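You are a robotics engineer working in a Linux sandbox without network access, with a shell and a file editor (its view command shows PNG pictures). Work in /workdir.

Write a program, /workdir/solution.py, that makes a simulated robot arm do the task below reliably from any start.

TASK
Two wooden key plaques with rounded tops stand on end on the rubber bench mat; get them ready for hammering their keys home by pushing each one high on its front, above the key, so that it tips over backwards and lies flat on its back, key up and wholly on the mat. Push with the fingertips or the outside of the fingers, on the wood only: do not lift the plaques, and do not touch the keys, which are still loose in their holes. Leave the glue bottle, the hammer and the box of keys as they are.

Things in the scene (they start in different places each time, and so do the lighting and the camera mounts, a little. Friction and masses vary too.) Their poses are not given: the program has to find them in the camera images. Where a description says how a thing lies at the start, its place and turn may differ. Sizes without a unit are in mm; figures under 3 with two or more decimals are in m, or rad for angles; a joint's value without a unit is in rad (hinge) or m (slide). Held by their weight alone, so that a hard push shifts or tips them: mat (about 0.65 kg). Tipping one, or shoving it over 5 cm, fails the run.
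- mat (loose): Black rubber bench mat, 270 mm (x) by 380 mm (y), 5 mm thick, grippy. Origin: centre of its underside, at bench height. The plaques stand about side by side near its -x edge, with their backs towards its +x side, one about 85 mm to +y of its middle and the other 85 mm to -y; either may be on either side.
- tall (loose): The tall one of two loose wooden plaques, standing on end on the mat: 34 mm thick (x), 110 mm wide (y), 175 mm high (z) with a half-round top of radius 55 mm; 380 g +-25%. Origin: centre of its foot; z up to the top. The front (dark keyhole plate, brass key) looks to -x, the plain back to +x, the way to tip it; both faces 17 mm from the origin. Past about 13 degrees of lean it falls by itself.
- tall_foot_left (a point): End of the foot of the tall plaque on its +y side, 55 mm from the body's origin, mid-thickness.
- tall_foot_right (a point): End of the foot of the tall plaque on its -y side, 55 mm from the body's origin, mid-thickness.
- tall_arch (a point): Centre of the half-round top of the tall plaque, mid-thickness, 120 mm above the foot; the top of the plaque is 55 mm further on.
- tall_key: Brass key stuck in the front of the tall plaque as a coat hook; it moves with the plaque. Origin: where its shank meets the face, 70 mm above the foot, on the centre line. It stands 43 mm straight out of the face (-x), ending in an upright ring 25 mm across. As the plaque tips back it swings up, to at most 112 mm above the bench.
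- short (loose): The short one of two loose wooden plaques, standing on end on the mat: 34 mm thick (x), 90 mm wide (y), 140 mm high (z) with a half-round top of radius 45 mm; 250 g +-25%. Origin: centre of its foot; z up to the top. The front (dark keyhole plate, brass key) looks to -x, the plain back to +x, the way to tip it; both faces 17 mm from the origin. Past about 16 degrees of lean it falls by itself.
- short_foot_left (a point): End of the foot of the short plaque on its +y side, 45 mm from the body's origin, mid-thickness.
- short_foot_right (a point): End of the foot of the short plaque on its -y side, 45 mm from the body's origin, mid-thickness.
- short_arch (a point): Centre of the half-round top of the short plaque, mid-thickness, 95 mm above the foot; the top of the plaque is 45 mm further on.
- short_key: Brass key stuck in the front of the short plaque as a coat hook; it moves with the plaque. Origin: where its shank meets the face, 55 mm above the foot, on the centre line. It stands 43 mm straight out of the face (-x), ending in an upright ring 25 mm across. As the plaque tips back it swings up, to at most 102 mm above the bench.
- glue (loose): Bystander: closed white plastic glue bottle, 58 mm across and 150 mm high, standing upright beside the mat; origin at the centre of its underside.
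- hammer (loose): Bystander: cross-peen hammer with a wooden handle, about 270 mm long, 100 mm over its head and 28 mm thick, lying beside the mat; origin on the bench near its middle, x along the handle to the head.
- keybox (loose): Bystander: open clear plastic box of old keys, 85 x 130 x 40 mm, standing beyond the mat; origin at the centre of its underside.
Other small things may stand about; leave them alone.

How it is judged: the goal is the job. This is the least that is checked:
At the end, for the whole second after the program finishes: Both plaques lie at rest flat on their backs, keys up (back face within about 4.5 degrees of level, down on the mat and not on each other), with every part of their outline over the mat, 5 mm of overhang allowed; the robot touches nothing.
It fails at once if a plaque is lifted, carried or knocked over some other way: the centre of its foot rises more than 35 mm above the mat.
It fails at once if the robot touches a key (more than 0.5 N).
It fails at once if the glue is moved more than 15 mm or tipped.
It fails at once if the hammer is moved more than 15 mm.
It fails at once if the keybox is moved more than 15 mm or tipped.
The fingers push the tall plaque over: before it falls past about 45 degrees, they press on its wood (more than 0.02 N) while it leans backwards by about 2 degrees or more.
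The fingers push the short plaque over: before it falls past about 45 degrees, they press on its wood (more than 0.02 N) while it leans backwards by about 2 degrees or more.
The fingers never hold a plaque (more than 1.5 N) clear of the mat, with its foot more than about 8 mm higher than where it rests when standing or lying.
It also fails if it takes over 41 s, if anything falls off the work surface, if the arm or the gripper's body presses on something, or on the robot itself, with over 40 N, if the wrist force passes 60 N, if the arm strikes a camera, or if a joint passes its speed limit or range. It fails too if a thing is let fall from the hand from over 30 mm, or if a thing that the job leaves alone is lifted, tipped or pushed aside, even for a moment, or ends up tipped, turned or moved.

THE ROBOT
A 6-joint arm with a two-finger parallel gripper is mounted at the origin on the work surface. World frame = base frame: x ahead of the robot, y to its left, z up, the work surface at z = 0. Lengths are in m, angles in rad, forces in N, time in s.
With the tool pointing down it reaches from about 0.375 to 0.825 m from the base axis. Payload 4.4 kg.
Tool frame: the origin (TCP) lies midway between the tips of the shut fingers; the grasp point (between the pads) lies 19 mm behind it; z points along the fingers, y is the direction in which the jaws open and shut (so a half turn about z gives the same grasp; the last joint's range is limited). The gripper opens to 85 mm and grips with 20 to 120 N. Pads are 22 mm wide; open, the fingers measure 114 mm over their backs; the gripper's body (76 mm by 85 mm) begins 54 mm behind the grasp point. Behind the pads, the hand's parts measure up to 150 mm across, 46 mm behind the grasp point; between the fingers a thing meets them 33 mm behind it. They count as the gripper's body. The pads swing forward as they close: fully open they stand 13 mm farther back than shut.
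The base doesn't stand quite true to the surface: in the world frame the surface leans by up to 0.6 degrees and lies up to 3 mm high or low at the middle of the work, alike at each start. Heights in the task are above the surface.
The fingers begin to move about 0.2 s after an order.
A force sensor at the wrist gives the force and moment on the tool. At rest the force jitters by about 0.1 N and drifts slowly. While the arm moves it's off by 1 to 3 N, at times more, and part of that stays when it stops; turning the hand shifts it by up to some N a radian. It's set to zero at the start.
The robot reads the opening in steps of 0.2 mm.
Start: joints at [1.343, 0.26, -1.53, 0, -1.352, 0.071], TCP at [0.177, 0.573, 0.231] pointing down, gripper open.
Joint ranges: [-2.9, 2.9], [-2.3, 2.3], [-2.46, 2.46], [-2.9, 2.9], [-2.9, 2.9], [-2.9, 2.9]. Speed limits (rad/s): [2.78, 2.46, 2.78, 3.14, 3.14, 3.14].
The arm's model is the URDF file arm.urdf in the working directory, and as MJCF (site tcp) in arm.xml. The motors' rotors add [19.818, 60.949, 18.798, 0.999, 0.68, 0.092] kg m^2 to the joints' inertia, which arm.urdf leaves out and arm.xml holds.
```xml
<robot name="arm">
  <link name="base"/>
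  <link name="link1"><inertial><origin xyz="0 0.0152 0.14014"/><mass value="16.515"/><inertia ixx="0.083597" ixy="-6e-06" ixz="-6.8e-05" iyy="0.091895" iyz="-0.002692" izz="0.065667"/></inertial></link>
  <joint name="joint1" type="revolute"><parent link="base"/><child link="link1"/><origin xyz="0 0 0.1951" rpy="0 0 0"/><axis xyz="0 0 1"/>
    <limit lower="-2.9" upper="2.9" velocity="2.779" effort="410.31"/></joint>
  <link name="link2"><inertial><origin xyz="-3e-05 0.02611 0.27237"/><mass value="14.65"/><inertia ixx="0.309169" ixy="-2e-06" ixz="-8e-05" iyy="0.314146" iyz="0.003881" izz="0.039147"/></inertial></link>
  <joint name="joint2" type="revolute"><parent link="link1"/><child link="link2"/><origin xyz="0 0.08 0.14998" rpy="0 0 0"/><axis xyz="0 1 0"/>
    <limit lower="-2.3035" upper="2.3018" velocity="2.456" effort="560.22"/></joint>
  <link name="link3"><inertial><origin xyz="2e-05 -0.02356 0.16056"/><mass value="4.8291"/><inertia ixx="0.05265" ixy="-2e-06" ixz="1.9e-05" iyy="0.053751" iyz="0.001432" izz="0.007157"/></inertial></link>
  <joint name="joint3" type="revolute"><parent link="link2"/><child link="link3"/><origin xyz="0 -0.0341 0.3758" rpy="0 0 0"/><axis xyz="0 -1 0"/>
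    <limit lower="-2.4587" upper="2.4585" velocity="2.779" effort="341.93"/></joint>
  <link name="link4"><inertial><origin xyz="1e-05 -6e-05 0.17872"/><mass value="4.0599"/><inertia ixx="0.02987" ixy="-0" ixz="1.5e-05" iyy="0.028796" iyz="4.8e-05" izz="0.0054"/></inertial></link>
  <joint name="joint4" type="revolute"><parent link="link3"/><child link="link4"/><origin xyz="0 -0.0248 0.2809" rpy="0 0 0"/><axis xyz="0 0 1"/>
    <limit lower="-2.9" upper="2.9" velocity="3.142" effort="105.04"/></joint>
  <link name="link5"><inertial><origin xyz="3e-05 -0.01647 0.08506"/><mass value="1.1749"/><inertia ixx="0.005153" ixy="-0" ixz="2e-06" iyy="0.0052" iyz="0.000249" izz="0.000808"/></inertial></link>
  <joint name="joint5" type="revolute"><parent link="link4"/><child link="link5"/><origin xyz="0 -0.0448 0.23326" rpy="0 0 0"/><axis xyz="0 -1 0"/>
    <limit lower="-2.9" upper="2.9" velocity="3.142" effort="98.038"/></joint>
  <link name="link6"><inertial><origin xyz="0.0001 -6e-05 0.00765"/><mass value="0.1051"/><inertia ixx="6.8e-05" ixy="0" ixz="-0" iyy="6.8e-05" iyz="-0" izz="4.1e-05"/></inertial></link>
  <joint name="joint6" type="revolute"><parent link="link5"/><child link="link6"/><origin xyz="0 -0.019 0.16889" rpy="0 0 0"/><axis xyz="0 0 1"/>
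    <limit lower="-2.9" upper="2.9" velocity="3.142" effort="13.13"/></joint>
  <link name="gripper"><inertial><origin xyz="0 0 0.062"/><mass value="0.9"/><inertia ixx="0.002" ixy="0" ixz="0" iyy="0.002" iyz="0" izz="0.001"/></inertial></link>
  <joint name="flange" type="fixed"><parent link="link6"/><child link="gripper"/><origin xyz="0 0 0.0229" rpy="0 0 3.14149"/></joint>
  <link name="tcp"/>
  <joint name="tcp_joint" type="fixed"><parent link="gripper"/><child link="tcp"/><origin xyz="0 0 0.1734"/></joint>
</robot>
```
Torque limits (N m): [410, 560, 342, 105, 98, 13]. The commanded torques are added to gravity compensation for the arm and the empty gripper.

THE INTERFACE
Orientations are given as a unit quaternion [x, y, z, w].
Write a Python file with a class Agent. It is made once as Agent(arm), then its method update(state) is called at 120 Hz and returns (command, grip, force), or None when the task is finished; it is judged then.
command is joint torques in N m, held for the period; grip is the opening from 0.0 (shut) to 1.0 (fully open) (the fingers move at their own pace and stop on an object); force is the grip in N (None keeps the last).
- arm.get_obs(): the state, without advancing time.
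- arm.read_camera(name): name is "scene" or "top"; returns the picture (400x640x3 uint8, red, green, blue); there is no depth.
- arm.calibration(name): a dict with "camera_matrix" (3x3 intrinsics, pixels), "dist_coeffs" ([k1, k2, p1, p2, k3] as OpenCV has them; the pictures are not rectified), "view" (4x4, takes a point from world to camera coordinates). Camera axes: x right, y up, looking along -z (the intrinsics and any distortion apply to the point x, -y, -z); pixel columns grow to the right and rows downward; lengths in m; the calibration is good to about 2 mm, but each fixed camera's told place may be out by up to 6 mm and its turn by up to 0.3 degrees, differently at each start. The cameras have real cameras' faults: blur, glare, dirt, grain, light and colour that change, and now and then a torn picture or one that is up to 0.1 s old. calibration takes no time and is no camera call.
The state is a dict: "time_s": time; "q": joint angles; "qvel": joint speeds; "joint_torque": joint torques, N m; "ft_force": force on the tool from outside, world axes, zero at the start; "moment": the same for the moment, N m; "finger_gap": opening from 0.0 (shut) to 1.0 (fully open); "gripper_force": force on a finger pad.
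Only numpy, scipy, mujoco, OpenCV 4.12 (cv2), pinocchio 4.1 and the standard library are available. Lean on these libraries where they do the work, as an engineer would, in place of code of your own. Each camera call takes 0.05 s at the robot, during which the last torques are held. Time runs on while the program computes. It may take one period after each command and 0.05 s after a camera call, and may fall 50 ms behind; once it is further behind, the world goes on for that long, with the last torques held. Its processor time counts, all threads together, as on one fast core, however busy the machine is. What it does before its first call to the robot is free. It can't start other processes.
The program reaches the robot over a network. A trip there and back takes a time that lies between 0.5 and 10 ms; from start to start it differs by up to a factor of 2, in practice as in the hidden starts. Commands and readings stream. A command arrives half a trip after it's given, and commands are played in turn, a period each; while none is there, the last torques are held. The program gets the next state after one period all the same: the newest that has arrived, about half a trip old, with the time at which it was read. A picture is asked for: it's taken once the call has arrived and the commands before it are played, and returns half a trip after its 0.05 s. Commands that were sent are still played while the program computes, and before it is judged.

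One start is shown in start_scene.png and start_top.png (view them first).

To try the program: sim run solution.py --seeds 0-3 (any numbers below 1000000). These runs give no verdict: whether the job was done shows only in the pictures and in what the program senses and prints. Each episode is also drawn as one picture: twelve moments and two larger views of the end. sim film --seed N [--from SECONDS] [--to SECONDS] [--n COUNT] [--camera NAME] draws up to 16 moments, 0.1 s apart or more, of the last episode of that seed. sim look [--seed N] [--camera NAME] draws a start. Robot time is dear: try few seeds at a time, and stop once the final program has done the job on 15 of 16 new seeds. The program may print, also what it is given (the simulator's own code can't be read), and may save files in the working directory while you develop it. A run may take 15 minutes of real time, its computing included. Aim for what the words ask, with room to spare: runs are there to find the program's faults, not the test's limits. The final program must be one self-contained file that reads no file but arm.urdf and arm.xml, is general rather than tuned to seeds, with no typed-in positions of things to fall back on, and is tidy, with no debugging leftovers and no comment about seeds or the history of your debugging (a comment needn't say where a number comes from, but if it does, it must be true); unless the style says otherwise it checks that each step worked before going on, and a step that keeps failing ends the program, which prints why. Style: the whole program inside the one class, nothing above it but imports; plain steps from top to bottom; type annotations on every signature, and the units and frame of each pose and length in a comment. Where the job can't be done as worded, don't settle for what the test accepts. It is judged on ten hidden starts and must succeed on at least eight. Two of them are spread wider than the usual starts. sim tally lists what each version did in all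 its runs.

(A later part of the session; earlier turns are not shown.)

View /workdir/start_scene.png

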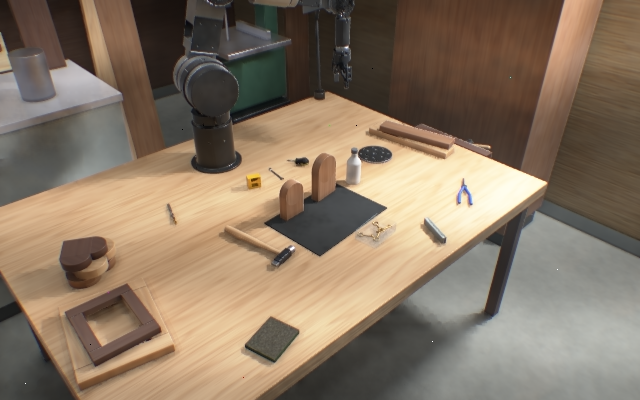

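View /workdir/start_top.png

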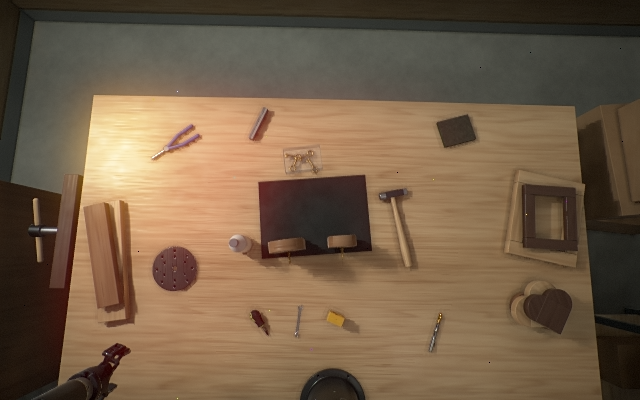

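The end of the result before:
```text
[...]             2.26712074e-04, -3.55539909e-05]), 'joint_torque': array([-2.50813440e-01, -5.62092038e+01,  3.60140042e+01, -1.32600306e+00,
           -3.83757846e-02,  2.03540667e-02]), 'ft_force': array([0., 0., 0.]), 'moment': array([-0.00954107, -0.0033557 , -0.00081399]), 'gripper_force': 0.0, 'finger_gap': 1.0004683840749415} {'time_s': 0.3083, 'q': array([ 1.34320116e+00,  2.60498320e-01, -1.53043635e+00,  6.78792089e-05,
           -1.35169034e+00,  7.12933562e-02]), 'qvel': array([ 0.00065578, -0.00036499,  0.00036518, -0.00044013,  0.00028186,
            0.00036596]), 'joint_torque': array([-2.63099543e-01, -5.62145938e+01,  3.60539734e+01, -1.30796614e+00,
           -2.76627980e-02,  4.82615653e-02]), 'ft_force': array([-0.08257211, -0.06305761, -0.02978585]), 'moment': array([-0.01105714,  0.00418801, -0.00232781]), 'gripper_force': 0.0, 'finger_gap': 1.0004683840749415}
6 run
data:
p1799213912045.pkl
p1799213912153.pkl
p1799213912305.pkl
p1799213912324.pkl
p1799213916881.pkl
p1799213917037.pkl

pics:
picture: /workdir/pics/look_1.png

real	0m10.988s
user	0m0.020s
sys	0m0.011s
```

```bash
cd /workdir; python -c "
import cv2,pickle,glob,numpy as np
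T=[];S=[]
for f in sorted(glob.glob('data/p*.pkl')):
    d=pickle.load(open(f,'rb'))
    T.append(d['img']['top'][0][130:310,200:440,::-1]);S.append(d['img']['scene'][0][110:290,200:440,::-1])
    for n in d['cal']: print(n,np.linalg.inv(d['cal'][n]['view'])[:3,3].round(3),end=' ')
    print()
im=np.vstack([np.hstack(T[:3]),np.hstack(S[:3]),np.hstack(T[3:]),np.hstack(S[3:])])
cv2.imwrite('z.png',cv2.resize(im,None,fx=2.4,fy=2.4,interpolation=cv2.INTER_CUBIC))"
```

View /workdir/z.png

View /workdir/pics/look_1.png

```text
top [0.505 0.015 1.257] scene [ 1.735 -0.987  1.116] 
top [0.476 0.018 1.225] scene [ 1.718 -0.987  1.115] 
top [0.478 0.047 1.223] scene [ 1.73  -0.993  1.121] 
top [0.479 0.026 1.241] scene [ 1.746 -1.013  1.121] 
top [0.495 0.018 1.247] scene [ 1.759 -0.997  1.11 ] 
top [0.482 0.026 1.255] scene [ 1.758 -0.992  1.117]
```

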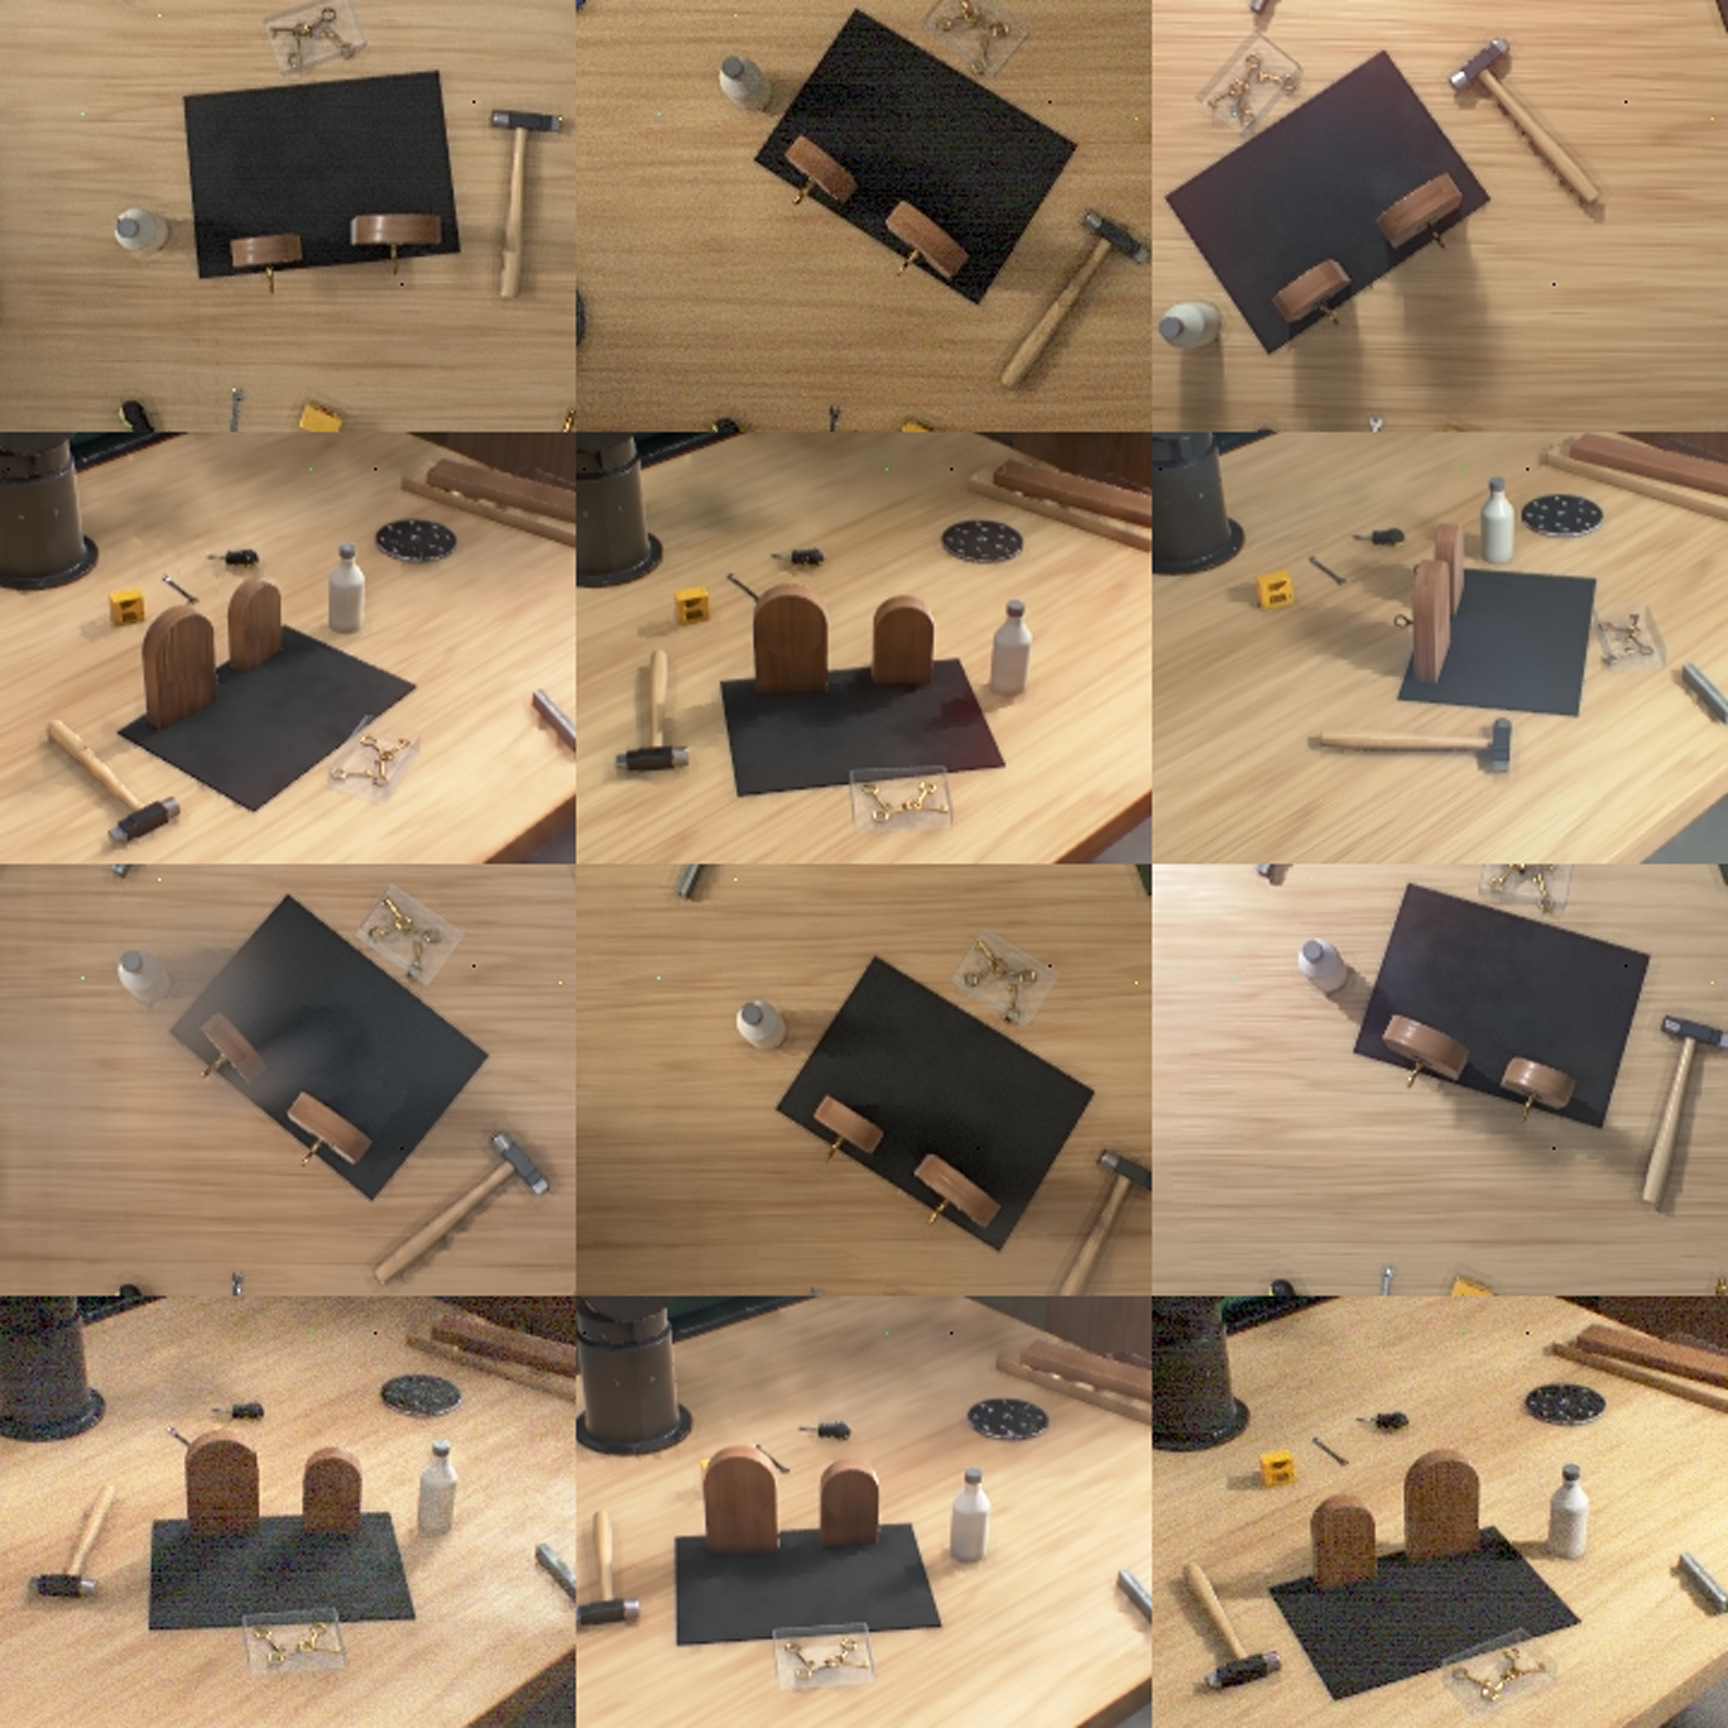

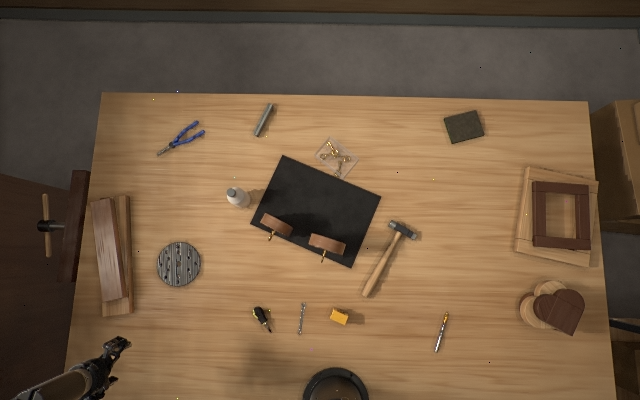

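```bash
cd /workdir; cat > solution.py <<'E'
from collections.abc import Generator
from typing import Any

import cv2
import mujoco
import numpy as np
from scipy.interpolate import CubicSpline
from scipy.spatial.transform import Rotation


class Agent:
    """Tips two standing plaques onto their backs with the shut fingertips.

    The mat and the plaques are found by fitting their outlines to edges in both cameras.
    Lengths are in m, angles in rad, times in s. A pose is (x, y, yaw) in a named frame:
      world frame:  the robot's base, z = 0 on the bench;
      mat frame:    centre of the mat's underside, +x the way the plaques fall;
      plaque frame: at bench height under the centre of the foot, +x out of the standing
                    plaque's back, or towards the top of the lying one.
    """

    # The things.
    MAT_SIZE = (0.270, 0.380, 0.005)  # m, along the mat frame's x, y, z
    PLAQUES = {"tall": (0.110, 0.175), "short": (0.090, 0.140)}  # m: width, height
    THICKNESS = 0.034  # m, of either plaque
    SIDE_OFFSET = 0.085  # m, mat frame: a plaque stands about this far to +y or -y

    # Looking.
    CAMERA_WEIGHTS = {"top": 0.75, "scene": 0.25}  # share in the mat's world pose
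    MIN_MATCH = 0.3  # least outline match (-1 to 1) that counts as seeing a thing

    # Pushing.
    PAD_HALF_WIDTH = 0.011  # m, from the TCP to the pads' leading edge, along tool x
    BELOW_TOP = 0.020  # m, from a plaque's top down to the fingertips; the key swings lower
    STAND_OFF = 0.030  # m, from the pads to the front face before the push
    PUSH_LEAN = np.radians(25.0)  # rad, lean at which the push ends, well past the balance
    PUSH_SPEED = 0.035  # m/s, mean
    TRAVEL_HEIGHT = 0.250  # m, world z of the TCP, clear of the plaques and the bottle
    ATTEMPTS = 3

    # The arm.
    PERIOD = 1.0 / 120.0  # s
    GRIP_FORCE = 20.0  # N
    JOINT_SPEED = 1.5  # rad/s, peak in free moves
    LINE_SPEED = 0.12  # m/s, mean when going down and up
    STIFFNESS = np.array([9000.0, 24000.0, 9000.0, 600.0, 450.0, 60.0])  # N m/rad
    DAMPING = np.array([700.0, 1900.0, 650.0, 35.0, 25.0, 3.0])  # N m s/rad
    TORQUE_LIMIT = 0.7 * np.array([410.0, 560.0, 342.0, 105.0, 98.0, 13.0])  # N m
    MAX_FORCE = 20.0  # N at the wrist; a plaque tips with less than 1 N
    MAX_MISS = 0.004  # m, between the TCP and its target after a move

    Steps = Generator[np.ndarray, None, Any]  # yields one set of joint torques per period

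    class StepFailed(Exception):
        """A step did not work; the message says why."""

    def __init__(self, arm: Any) -> None:
        self.arm = arm
        self.model = mujoco.MjModel.from_xml_path("arm.xml")
        self.model.opt.gravity[:] = 0.0  # the robot compensates gravity itself
        self.data = mujoco.MjData(self.model)
        self.state: dict = {}
        self.steps = self.run()

    def update(self, state: dict) -> tuple[np.ndarray, float, float] | None:
        self.state = state
        try:
            return next(self.steps), 0.0, self.GRIP_FORCE
        except self.StepFailed as reason:
            print(f"Stopped: {reason}")
        except StopIteration:
            print("Done: both plaques lie on their backs on the mat.")
        return None

    # ------------------------------------------------------------------ the job

    def run(self) -> Steps:
        # 1. Find the mat and the plaques. The arm starts out of both cameras' way.
        lookout = self.state["q"].copy()  # rad, joint angles
        mat, standing = self.survey()  # poses: mat in the world frame, plaques in the mat frame

        # 2. Shut the fingers.
        yield from self.shut_fingers()

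        # 3. Push each plaque over, step aside and look; push again if it still stands.
        for name in self.PLAQUES:
            for _ in range(self.ATTEMPTS):
                yield from self.push_over(name, self.compose(mat, standing[name]))
                yield from self.move_joints(lookout)
                yield from self.rest()
                mat, views = self.look()
                fallen, pose = self.inspect(views, name, standing[name])
                if fallen:
                    break
                standing[name] = pose
            else:
                raise self.StepFailed(f"the {name} plaque still stands after every push")

        # 4. Check in the last pictures that both lie on the mat, clear of each other.
        self.check_result(views, standing)

    def survey(self) -> tuple[np.ndarray, dict[str, np.ndarray]]:
        """The mat's pose (world frame) and each standing plaque's pose (mat frame)."""
        edge = -self.MAT_SIZE[0] / 2  # m, mat frame x of the edge they stand near
        for _ in range(self.ATTEMPTS):
            mat, views = self.look()
            layouts = []
            for sides in ((1, -1), (-1, 1)):
                layouts.append({
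                    name: self.fit(views, self.plaque_shape(name, lying=False),
                                   np.array([edge + 0.05, side * self.SIDE_OFFSET, 0.0]), 0.044, 0.35)
                    for name, side in zip(self.PLAQUES, sides)})
            best = max(layouts, key=lambda fits: sum(match for _, match in fits.values()))
            if all(match > self.MIN_MATCH for _, match in best.values()):
                return mat, {name: pose for name, (pose, _) in best.items()}
        raise self.StepFailed("cannot see two plaques standing on the mat")

    def shut_fingers(self) -> Steps:
        q = self.state["q"].copy()  # rad
        deadline = self.state["time_s"] + 3.0
        while self.state["finger_gap"] > 0.03:
            if self.state["time_s"] > deadline:
                raise self.StepFailed("the fingers do not shut")
            yield self.torque(q, np.zeros(6), np.zeros(6))

    def push_over(self, name: str, pose: np.ndarray) -> Steps:
        """Push the plaque standing at pose (world frame) high on its centre line."""
        # Fingertip height above the foot, and TCP x before and after the push (m, plaque frame).
        height = self.PLAQUES[name][1] - self.BELOW_TOP
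        before = -self.THICKNESS / 2 - self.STAND_OFF - self.PAD_HALF_WIDTH
        after = (self.THICKNESS / 2 - self.THICKNESS / np.cos(self.PUSH_LEAN)
                 + height * np.tan(self.PUSH_LEAN) - self.PAD_HALF_WIDTH)
        z = self.MAT_SIZE[2] + height  # m, world frame
        above, start, end, clear = self.place(pose, np.array([  # m, TCP in the world frame
            [before, 0.0, self.TRAVEL_HEIGHT], [before, 0.0, z],
            [after, 0.0, z], [after, 0.0, self.TRAVEL_HEIGHT]]))

        # Fingers down, jaws parallel to the face; of two such turns, the one with more wrist range.
        turns = [Rotation.from_euler("xz", [np.pi, pose[2] + half]) for half in (0.0, np.pi)]
        facing = self.state["q"].copy()  # rad, the arm swung towards the plaque
        facing[0] = np.arctan2(above[1], above[0])
        turn = min(turns, key=lambda option: (option * self.tcp(facing)[1].inv()).magnitude())

        yield from self.move_joints(self.solve_joints(above, turn, facing))
        yield from self.move_line(start, turn, self.LINE_SPEED)
        yield from self.move_line(end, turn, self.PUSH_SPEED)
        yield from self.move_line(clear, turn, self.LINE_SPEED)

    def inspect(self, views: list[dict], name: str, stood: np.ndarray) -> tuple[bool, np.ndarray]:
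        """Whether the plaque that stood at a pose has fallen, and its pose now (both mat frame)."""
        tipped = self.compose(stood, np.array([self.THICKNESS, 0.0, 0.0]))  # pose, mat frame
        lying, lying_match = self.fit(views, self.plaque_shape(name, lying=True), tipped, 0.036, 0.26)
        upright, upright_match = self.fit(views, self.plaque_shape(name, lying=False), stood, 0.036, 0.26)
        if max(lying_match, upright_match) < self.MIN_MATCH:
            raise self.StepFailed(f"cannot see the {name} plaque after pushing it")
        return (True, lying) if lying_match > upright_match else (False, upright)

    def check_result(self, views: list[dict], stood: dict[str, np.ndarray]) -> None:
        """Check where the plaques that stood at these poses (mat frame) have come to lie."""
        outlines = []
        for name in self.PLAQUES:
            fallen, pose = self.inspect(views, name, stood[name])
            if not fallen:
                raise self.StepFailed(f"the {name} plaque is not lying down")
            points = self.place(pose, self.plaque_shape(name, lying=True))[:, :2]  # m, mat frame
            margin = np.min(np.array(self.MAT_SIZE[:2]) / 2 - np.abs(points))  # m
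            if margin < 0.0:
                raise self.StepFailed(f"the {name} plaque overhangs the mat by {-margin * 1000:.0f} mm")
            print(f"The {name} plaque lies {margin * 1000:.0f} mm inside the mat's edge.")
            outlines.append(cv2.convexHull(np.float32(points * 1000)))  # mm, mat frame
        if cv2.intersectConvexConvex(*outlines)[0] > 0.0:
            raise self.StepFailed("one plaque lies on the other")

    # ------------------------------------------------------------------ shapes and poses

    def mat_shape(self) -> np.ndarray:
        """Corners of the mat's top face (m, mat frame)."""
        return np.array([[-0.5, -0.5, 1], [0.5, -0.5, 1], [0.5, 0.5, 1], [-0.5, 0.5, 1]]) * self.MAT_SIZE

    def plaque_shape(self, name: str, lying: bool) -> np.ndarray:
        """Vertices of a plaque standing on the mat or lying on it (m, plaque frame)."""
        width, height = self.PLAQUES[name]
        radius = width / 2
        arch = np.linspace(0.0, np.pi, 13)
        across = np.tile(np.r_[radius, radius * np.cos(arch), -radius], 2)
        along = np.tile(np.r_[0.0, height - radius + radius * np.sin(arch), 0.0], 2)
        through = np.repeat([0.0, self.THICKNESS], len(arch) + 2)
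        if lying:
            return np.c_[along, across, through + self.MAT_SIZE[2]]
        return np.c_[through - self.THICKNESS / 2, across, along + self.MAT_SIZE[2]]

    @staticmethod
    def place(pose: np.ndarray, points: np.ndarray) -> np.ndarray:
        """Points (m) given in the frame at pose, expressed in that pose's parent frame."""
        cos, sin = np.cos(pose[2]), np.sin(pose[2])
        return points @ np.array([[cos, sin, 0], [-sin, cos, 0], [0, 0, 1]]) + [pose[0], pose[1], 0]

    def compose(self, parent: np.ndarray, child: np.ndarray) -> np.ndarray:
        """The pose child, given in the frame at parent, expressed in parent's own frame."""
        return self.place(parent, child) + [0.0, 0.0, parent[2]]

    # ------------------------------------------------------------------ looking

    def look(self) -> tuple[np.ndarray, list[dict]]:
        """Take pictures; return the mat's pose (world frame) and the views, tied to the mat frame.

        Each view keeps the mat's pose as its own camera sees it, so that the error in a
        camera's told place drops out of what is measured in the mat frame.
        """
        for _ in range(self.ATTEMPTS):
            views = {name: self.take_view(name) for name in self.CAMERA_WEIGHTS}
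            rough = self.search_mat(views["top"])  # pose, world frame
            fits = {name: self.fit([view], self.mat_shape(), rough, 0.036, 0.09)
                    for name, view in views.items()}
            if all(match > self.MIN_MATCH for _, match in fits.values()):
                break
        else:
            raise self.StepFailed("cannot see the mat")
        for name, view in views.items():
            view["frame"] = fits[name][0]
            corners = self.project(view, self.mat_shape())  # pixels
            mask = np.zeros(view["cues"].shape[:2], np.uint8)
            cv2.fillConvexPoly(mask, np.int32(np.round(corners * 16)), 1, shift=4)
            view["cues"][..., 2] = mask
        mat = sum(weight * fits[name][0] for name, weight in self.CAMERA_WEIGHTS.items())
        return mat, list(views.values())

    def take_view(self, camera: str) -> dict:
        """A camera's calibration, the world pose of the frame it measures in, and its cues.

        The cues are three image layers: darkness (against the bench), warmth (wood against
        the mat) and where the mat is. The median of three pictures drops a torn one.
        """
        a, b, c = (self.arm.read_camera(camera) for _ in range(3))
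        picture = np.maximum(np.minimum(a, b), np.minimum(np.maximum(a, b), c))
        red, green, blue = cv2.split(np.log(cv2.GaussianBlur(np.float32(picture), (0, 0), 0.8) + 30))
        cues = cv2.merge([-(red + green) / 2, 2 * red - blue, np.zeros_like(red)])
        return {**self.arm.calibration(camera), "frame": np.zeros(3), "cues": cues}

    def project(self, view: dict, points: np.ndarray) -> np.ndarray:
        """Pixels of points (m) given in the view's frame."""
        to_camera = np.asarray(view["view"])[:3] * [[1], [-1], [-1]]  # world to OpenCV's axes
        seen = self.place(view["frame"], points) @ to_camera[:, :3].T + to_camera[:, 3]
        return cv2.projectPoints(seen, np.zeros(3), np.zeros(3),
                                 view["camera_matrix"], view["dist_coeffs"])[0][:, 0]

    def search_mat(self, view: dict) -> np.ndarray:
        """Rough pose (world frame) of the best dark, mat-sized rectangle in front of the robot."""
        cell, band = 0.008, 0.024  # m: map resolution, and width compared on each side of the rim
        xs, ys = np.arange(0.05, 1.15, cell), np.arange(-0.65, 0.65, cell)  # m, world frame
        x, y = np.meshgrid(xs, ys, indexing="ij")
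        pixels = self.project(view, np.c_[x.ravel(), y.ravel(), np.full(x.size, self.MAT_SIZE[2])])
        darkness = self.sample(view, pixels.reshape(*x.shape, 2))[..., 0].copy()

        half = int((np.hypot(*self.MAT_SIZE[:2]) / 2 + band) / cell)  # cells
        u, v = np.mgrid[-half:half + 1, -half:half + 1] * cell  # m from the centre, world axes
        found = []
        for yaw in np.radians(np.arange(-90, 90, 3)):
            outside = np.maximum(np.abs(u * np.cos(yaw) + v * np.sin(yaw)) - self.MAT_SIZE[0] / 2,
                                 np.abs(v * np.cos(yaw) - u * np.sin(yaw)) - self.MAT_SIZE[1] / 2)
            inner, outer = (outside < 0) & (outside > -band), (outside >= 0) & (outside < band)
            template = np.float32(inner / inner.sum() - outer / outer.sum())
            _, contrast, _, (j, i) = cv2.minMaxLoc(cv2.matchTemplate(darkness, template, cv2.TM_CCORR))
            found.append((contrast, xs[i + half], ys[j + half], yaw))
        return np.array(max(found)[1:])

    def fit(self, views: list[dict], shape: np.ndarray, guess: np.ndarray,
            reach: float, swing: float) -> tuple[np.ndarray, float]:
        """Best pose (views' frame) of a convex shape within reach (m) and swing (rad) of guess,
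        and how well its outline matches there."""
        pose = guess
        for span, step, turn in ((reach, 0.004, swing), (0.006, 0.001, swing / 3), (0.002, 0.001, swing / 9)):
            line = np.arange(-span, span + step / 2, step)
            shifts = np.stack(np.meshgrid(line, line), -1).reshape(-1, 2)  # m, views' frame
            yaws = np.linspace(-turn, turn, 7)
            matches = np.array([
                np.mean([self.match(view, self.place(pose + [0, 0, yaw], shape), shifts)
                         for view in views], axis=0) for yaw in yaws])
            i, j = np.unravel_index(matches.argmax(), matches.shape)
            pose = pose + [*shifts[j], yaws[i]]
        return pose, float(matches.max())

    def match(self, view: dict, vertices: np.ndarray, shifts: np.ndarray) -> np.ndarray:
        """Contrast (-1 to 1) across a convex body's outline, for each small shift of the body.

        Vertices and shifts (x, y) are in m, in the view's frame.
        """
        corners = self.project(view, vertices)  # pixels
        hull = cv2.convexHull(np.float32(corners), returnPoints=False)[:, 0]
        hull = np.append(hull, hull[0])
        sides = np.diff(corners[hull], axis=0)
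        distance = np.r_[0.0, np.cumsum(np.linalg.norm(sides, axis=1))]  # pixels round the outline
        spots = np.linspace(0.0, distance[-1], 80, endpoint=False)
        side = sides[np.searchsorted(distance, spots, side="right") - 1]
        outward = 1.5 * np.c_[side[:, 1], -side[:, 0]] / np.linalg.norm(side, axis=1)[:, None]  # pixels
        points = np.column_stack([np.interp(spots, distance, axis) for axis in vertices[hull].T])

        rim = self.project(view, points)
        slopes = [(self.project(view, points + 0.01 * axis) - rim).ravel() / 0.01 for axis in np.eye(3)[:2]]
        rims = rim + (shifts @ slopes).reshape(len(shifts), -1, 2)
        inside, outside = self.sample(view, rims - outward), self.sample(view, rims + outward)
        jump = inside - outside
        contrast = np.where(outside[..., 2] > 0.5, jump[..., 1], jump[..., 0])
        return np.mean(contrast / (np.abs(contrast) + 0.25), axis=1)

    @staticmethod
    def sample(view: dict, pixels: np.ndarray) -> np.ndarray:
        return cv2.remap(view["cues"], np.float32(pixels), None, cv2.INTER_LINEAR,
                         borderMode=cv2.BORDER_REPLICATE)

    # ------------------------------------------------------------------ moving

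    def tcp(self, q: np.ndarray) -> tuple[np.ndarray, Rotation]:
        """The TCP's position (m) and turn in the world frame at joint angles q."""
        self.data.qpos[:] = q
        mujoco.mj_kinematics(self.model, self.data)
        site = self.data.site("tcp")
        return site.xpos.copy(), Rotation.from_matrix(site.xmat.reshape(3, 3))

    def solve_joints(self, target: np.ndarray, turn: Rotation, near: np.ndarray) -> np.ndarray:
        """Joint angles close to near that put the TCP at target (m) and turn, in the world frame."""
        q = near.copy()
        jacobian = np.zeros((6, 6))
        for _ in range(50):
            position, now = self.tcp(q)
            error = np.r_[target - position, (turn * now.inv()).as_rotvec()]
            if np.linalg.norm(error) < 1e-5 and np.all(np.abs(q) < self.model.jnt_range[:, 1] - 0.03):
                return q
            mujoco.mj_comPos(self.model, self.data)
            mujoco.mj_jacSite(self.model, self.data, jacobian[:3], jacobian[3:], self.model.site("tcp").id)
            step = np.linalg.lstsq(jacobian, error)[0]
            q += step / max(1.0, np.abs(step).max() / 0.3)
        raise self.StepFailed(f"the arm cannot reach {np.round(target, 3)}")

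    def move_joints(self, goal: np.ndarray) -> Steps:
        """Swing to the joint angles goal (rad)."""
        start = self.state["q"]
        duration = max(1.875 * np.abs(goal - start).max() / self.JOINT_SPEED, 1.2)
        yield from self.follow(np.array([start, goal]), duration)

    def move_line(self, target: np.ndarray, turn: Rotation, speed: float) -> Steps:
        """Move the TCP straight to target (m, world frame) at a mean speed (m/s), keeping turn."""
        path = [self.state["q"]]
        start = self.tcp(path[0])[0]  # m, world frame
        for point in np.linspace(start, target, 5)[1:]:
            path.append(self.solve_joints(point, turn, path[-1]))
        yield from self.follow(np.array(path), max(np.linalg.norm(target - start) / speed, 0.8))

    def follow(self, path: np.ndarray, duration: float) -> Steps:
        """Run through joint angles (rad) with minimum jerk, watching the wrist force and the arrival."""
        curve = CubicSpline(np.linspace(0.0, 1.0, len(path)), path)
        progress = np.polynomial.Polynomial([0, 0, 0, 10, -15, 6])
        rate, gain = progress.deriv() / duration, progress.deriv(2) / duration**2
        began = self.state["time_s"]
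        while (elapsed := self.state["time_s"] - began) < duration + 0.15:
            if np.linalg.norm(self.state["ft_force"]) > self.MAX_FORCE:
                yield from self.rest()
                raise self.StepFailed("the hand ran into something")
            phase = min(elapsed / duration, 1.0)
            s = progress(phase)
            yield self.torque(curve(s), curve(s, 1) * rate(phase),
                              curve(s, 2) * rate(phase)**2 + curve(s, 1) * gain(phase))
        miss = np.linalg.norm(self.tcp(path[-1])[0] - self.tcp(self.state["q"])[0])  # m
        if miss > self.MAX_MISS:
            yield from self.rest()
            raise self.StepFailed(f"the hand stopped {miss * 1000:.0f} mm from its target")

    def rest(self) -> Steps:
        """Brake, then leave no torque on, since the last torque is held while the program looks."""
        for _ in range(round(0.25 / self.PERIOD)):
            yield self.torque(self.state["q"], np.zeros(6), np.zeros(6))
        yield np.zeros(6)

    def torque(self, q: np.ndarray, speed: np.ndarray, acceleration: np.ndarray) -> np.ndarray:
        """Joint torques (N m) that track the wanted motion: inverse dynamics plus feedback."""
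        self.data.qpos[:], self.data.qvel[:], self.data.qacc[:] = q, speed, acceleration
        mujoco.mj_inverse(self.model, self.data)
        feedback = self.STIFFNESS * (q - self.state["q"]) + self.DAMPING * (speed - self.state["qvel"])
        return np.clip(self.data.qfrc_inverse + feedback, -self.TORQUE_LIMIT, self.TORQUE_LIMIT)
E
cat > off.py <<'E'
import pickle,glob,sys,time,numpy as np,cv2
from solution import Agent
np.set_printoptions(precision=3,suppress=True)
cv2.setNumThreads(1)
class Arm:
    def __init__(s,d): s.d=d;s.i=0
    def read_camera(s,n): s.i+=1; return s.d['img'][n][s.i%3]
    def calibration(s,n): return s.d['cal'][n]
class A(Agent):
    def fit(s,*a):
        r=super().fit(*a); s.log.append(r); return r
    def look(s):
        r=super().look(); s.views=r[1]; return r
def draw(a,d,shapes):
    out=[]
    for n,v in zip(('top','scene'),a.views):
        c=a.project(v,np.zeros((1,3)))[0].astype(int)-[85,75]
        im=cv2.resize(d['img'][n][0][c[1]:c[1]+140,c[0]:c[0]+170,::-1],None,fx=3,fy=3,interpolation=cv2.INTER_CUBIC)
        for sh in [a.mat_shape()]+shapes:
            p=(a.project(v,sh)-c+.5)*3-.5
            cv2.polylines(im,[cv2.convexHull(np.int32(p.round()))],True,(0,255,0),1)
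        out.append(im)
    return np.vstack(out)
if __name__=='__main__':
  ims=[]
  for f in sorted(glob.glob('data/p*.pkl')):
    d=pickle.load(open(f,'rb'));a=A(Arm(d));a.log=[]
    t=time.process_time();mat,st=a.survey();t=time.process_time()-t
    print(f[-9:],'t%.2f'%t,mat,a.log[1][0]-a.log[0][0],st,np.array([m for _,m in a.log]))
    a.log=[]
    for n in st: a.inspect(a.views,n,st[n])
    print('    ',np.array([m for _,m in a.log]))
    ims.append(draw(a,d,[a.place(st[n],a.plaque_shape(n,False)) for n in st]))
  cv2.imwrite('z.png',np.vstack([np.hstack(ims[:3]),np.hstack(ims[3:6])]))
E
python off.py
```

View /workdir/z.png

```text
12045.pkl t0.20 [ 0.624 -0.005  0.113] [ 0.007 -0.004 -0.007] {'tall': array([-0.095, -0.091, -0.078]), 'short': array([-0.104,  0.084,  0.026])} [0.764 0.626 0.439 0.544 0.69  0.674]
     [0.245 0.69  0.169 0.675]
12153.pkl t0.19 [ 0.666  0.004 -0.573] [-0.005  0.003 -0.003] {'tall': array([-0.102, -0.083, -0.117]), 'short': array([-0.098,  0.089, -0.052])} [0.766 0.638 0.444 0.517 0.671 0.692]
     [0.2   0.671 0.205 0.692]
12305.pkl t0.19 [0.612 0.192 0.627] [ 0.014 -0.016  0.01 ] {'tall': array([-0.095, -0.094, -0.   ]), 'short': array([-0.1  ,  0.081,  0.091])} [0.703 0.568 0.358 0.551 0.565 0.488]
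     [0.246 0.565 0.199 0.488]
12324.pkl t0.20 [ 0.635 -0.009 -0.679] [-0.003  0.004 -0.007] {'tall': array([-0.098, -0.078,  0.052]), 'short': array([-0.095,  0.092, -0.156])} [0.637 0.598 0.329 0.496 0.648 0.527]
     [0.185 0.648 0.064 0.527]
16881.pkl t0.21 [ 0.566 -0.062 -0.594] [-0.003 -0.002 -0.007] {'tall': array([-0.095, -0.085, -0.104]), 'short': array([-0.098,  0.082,  0.026])} [0.727 0.619 0.387 0.538 0.631 0.636]
     [0.201 0.631 0.203 0.636]
17037.pkl t0.19 [ 0.689 -0.057 -0.302] [ 0.004 -0.009  0.007] {'tall': array([-0.104,  0.084, -0.143]), 'short': array([-0.105, -0.076, -0.065])} [0.715 0.622 0.66  0.656 0.411 0.465]
     [0.188 0.66  0.231 0.656]
```

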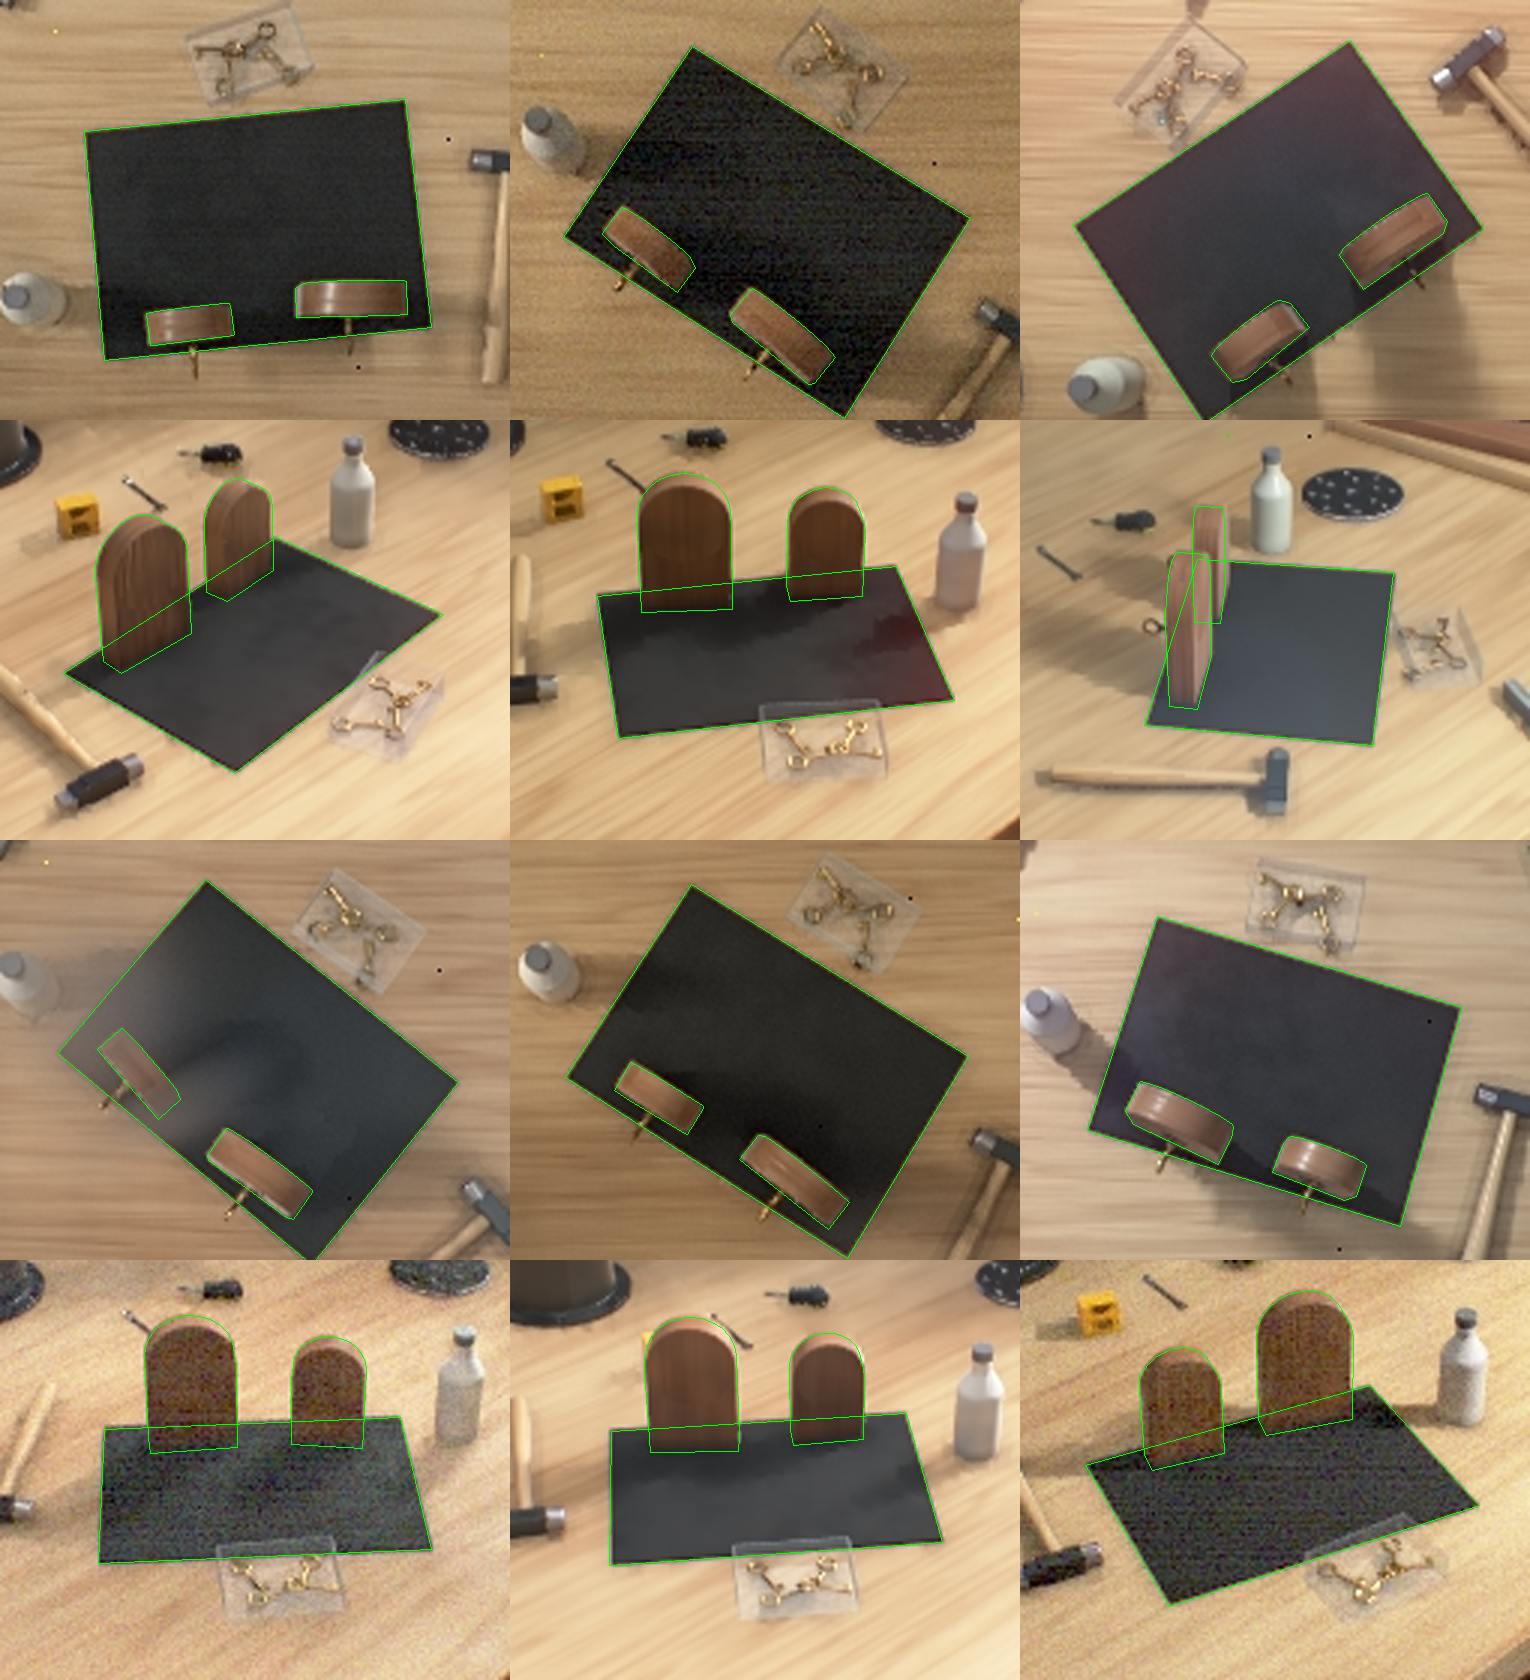

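```bash
cd /workdir; sed -i 's/rough, 0.036, 0.09/rough, 0.048, 0.09/' solution.py
cat > mkdev.sh <<'X'
sed 's/^class Agent:/class Base:/' solution.py > dev.py
cat >> dev.py <<'E'

import pickle, time
np.set_printoptions(precision=3,suppress=True)
class Rec:
    def __init__(s,arm): s.arm=arm; s.imgs={'top':[],'scene':[]}
    def read_camera(s,n):
        im=s.arm.read_camera(n); s.imgs[n].append(im); return im
    def calibration(s,n): return s.arm.calibration(n)
class Agent(Base):
    def __init__(s,arm):
        super().__init__(Rec(arm)); s.L=[]
    def fit(s,*a):
        r=super().fit(*a); print('fit %.1f'%s.state['time_s'],r[0],round(r[1],2)); return r
    def torque(s,q,v,a):
        t=super().torque(q,v,a); st=s.state
        s.L.append(np.r_[st['time_s'],q,st['q'],st['qvel'],t,st['ft_force'],st['finger_gap']]); return t
    def update(s,st):
        r=super().update(st)
        if r is None:
            tag=str(int(time.time()*1000)); print(tag)
            pickle.dump({'img':s.arm.imgs,'cal':{n:s.arm.calibration(n) for n in s.arm.imgs},'L':np.array(s.L)},open(f'data/r{tag}.pkl','wb'))
        return r
E
X
sh mkdev.sh; sim run dev.py --seeds 1
```

```text
seed 1: ran (4.46 s, 0.15 s of it while the program computed)
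  peaks (forces smoothed over 0.04 s; joint_speed as a share of its limit): {'wrist_N': 1.83, 'joint_speed': 0.54}
  printed:
    fit 0.0 [0.608 0.196 0.625] 0.7
    fit 0.0 [0.622 0.18  0.635] 0.57
    fit 0.0 [-0.101  0.089  0.078] 0.36
    fit 0.0 [-0.093 -0.102 -0.052] 0.55
    fit 0.0 [-0.095 -0.094 -0.   ] 0.57
    fit 0.0 [-0.1    0.081  0.091] 0.49
    Stopped: the hand stopped 7 mm from its target
    1799214185623
seed 1 drawn, picture: /workdir/pics/film_7_1.png
1 run
```

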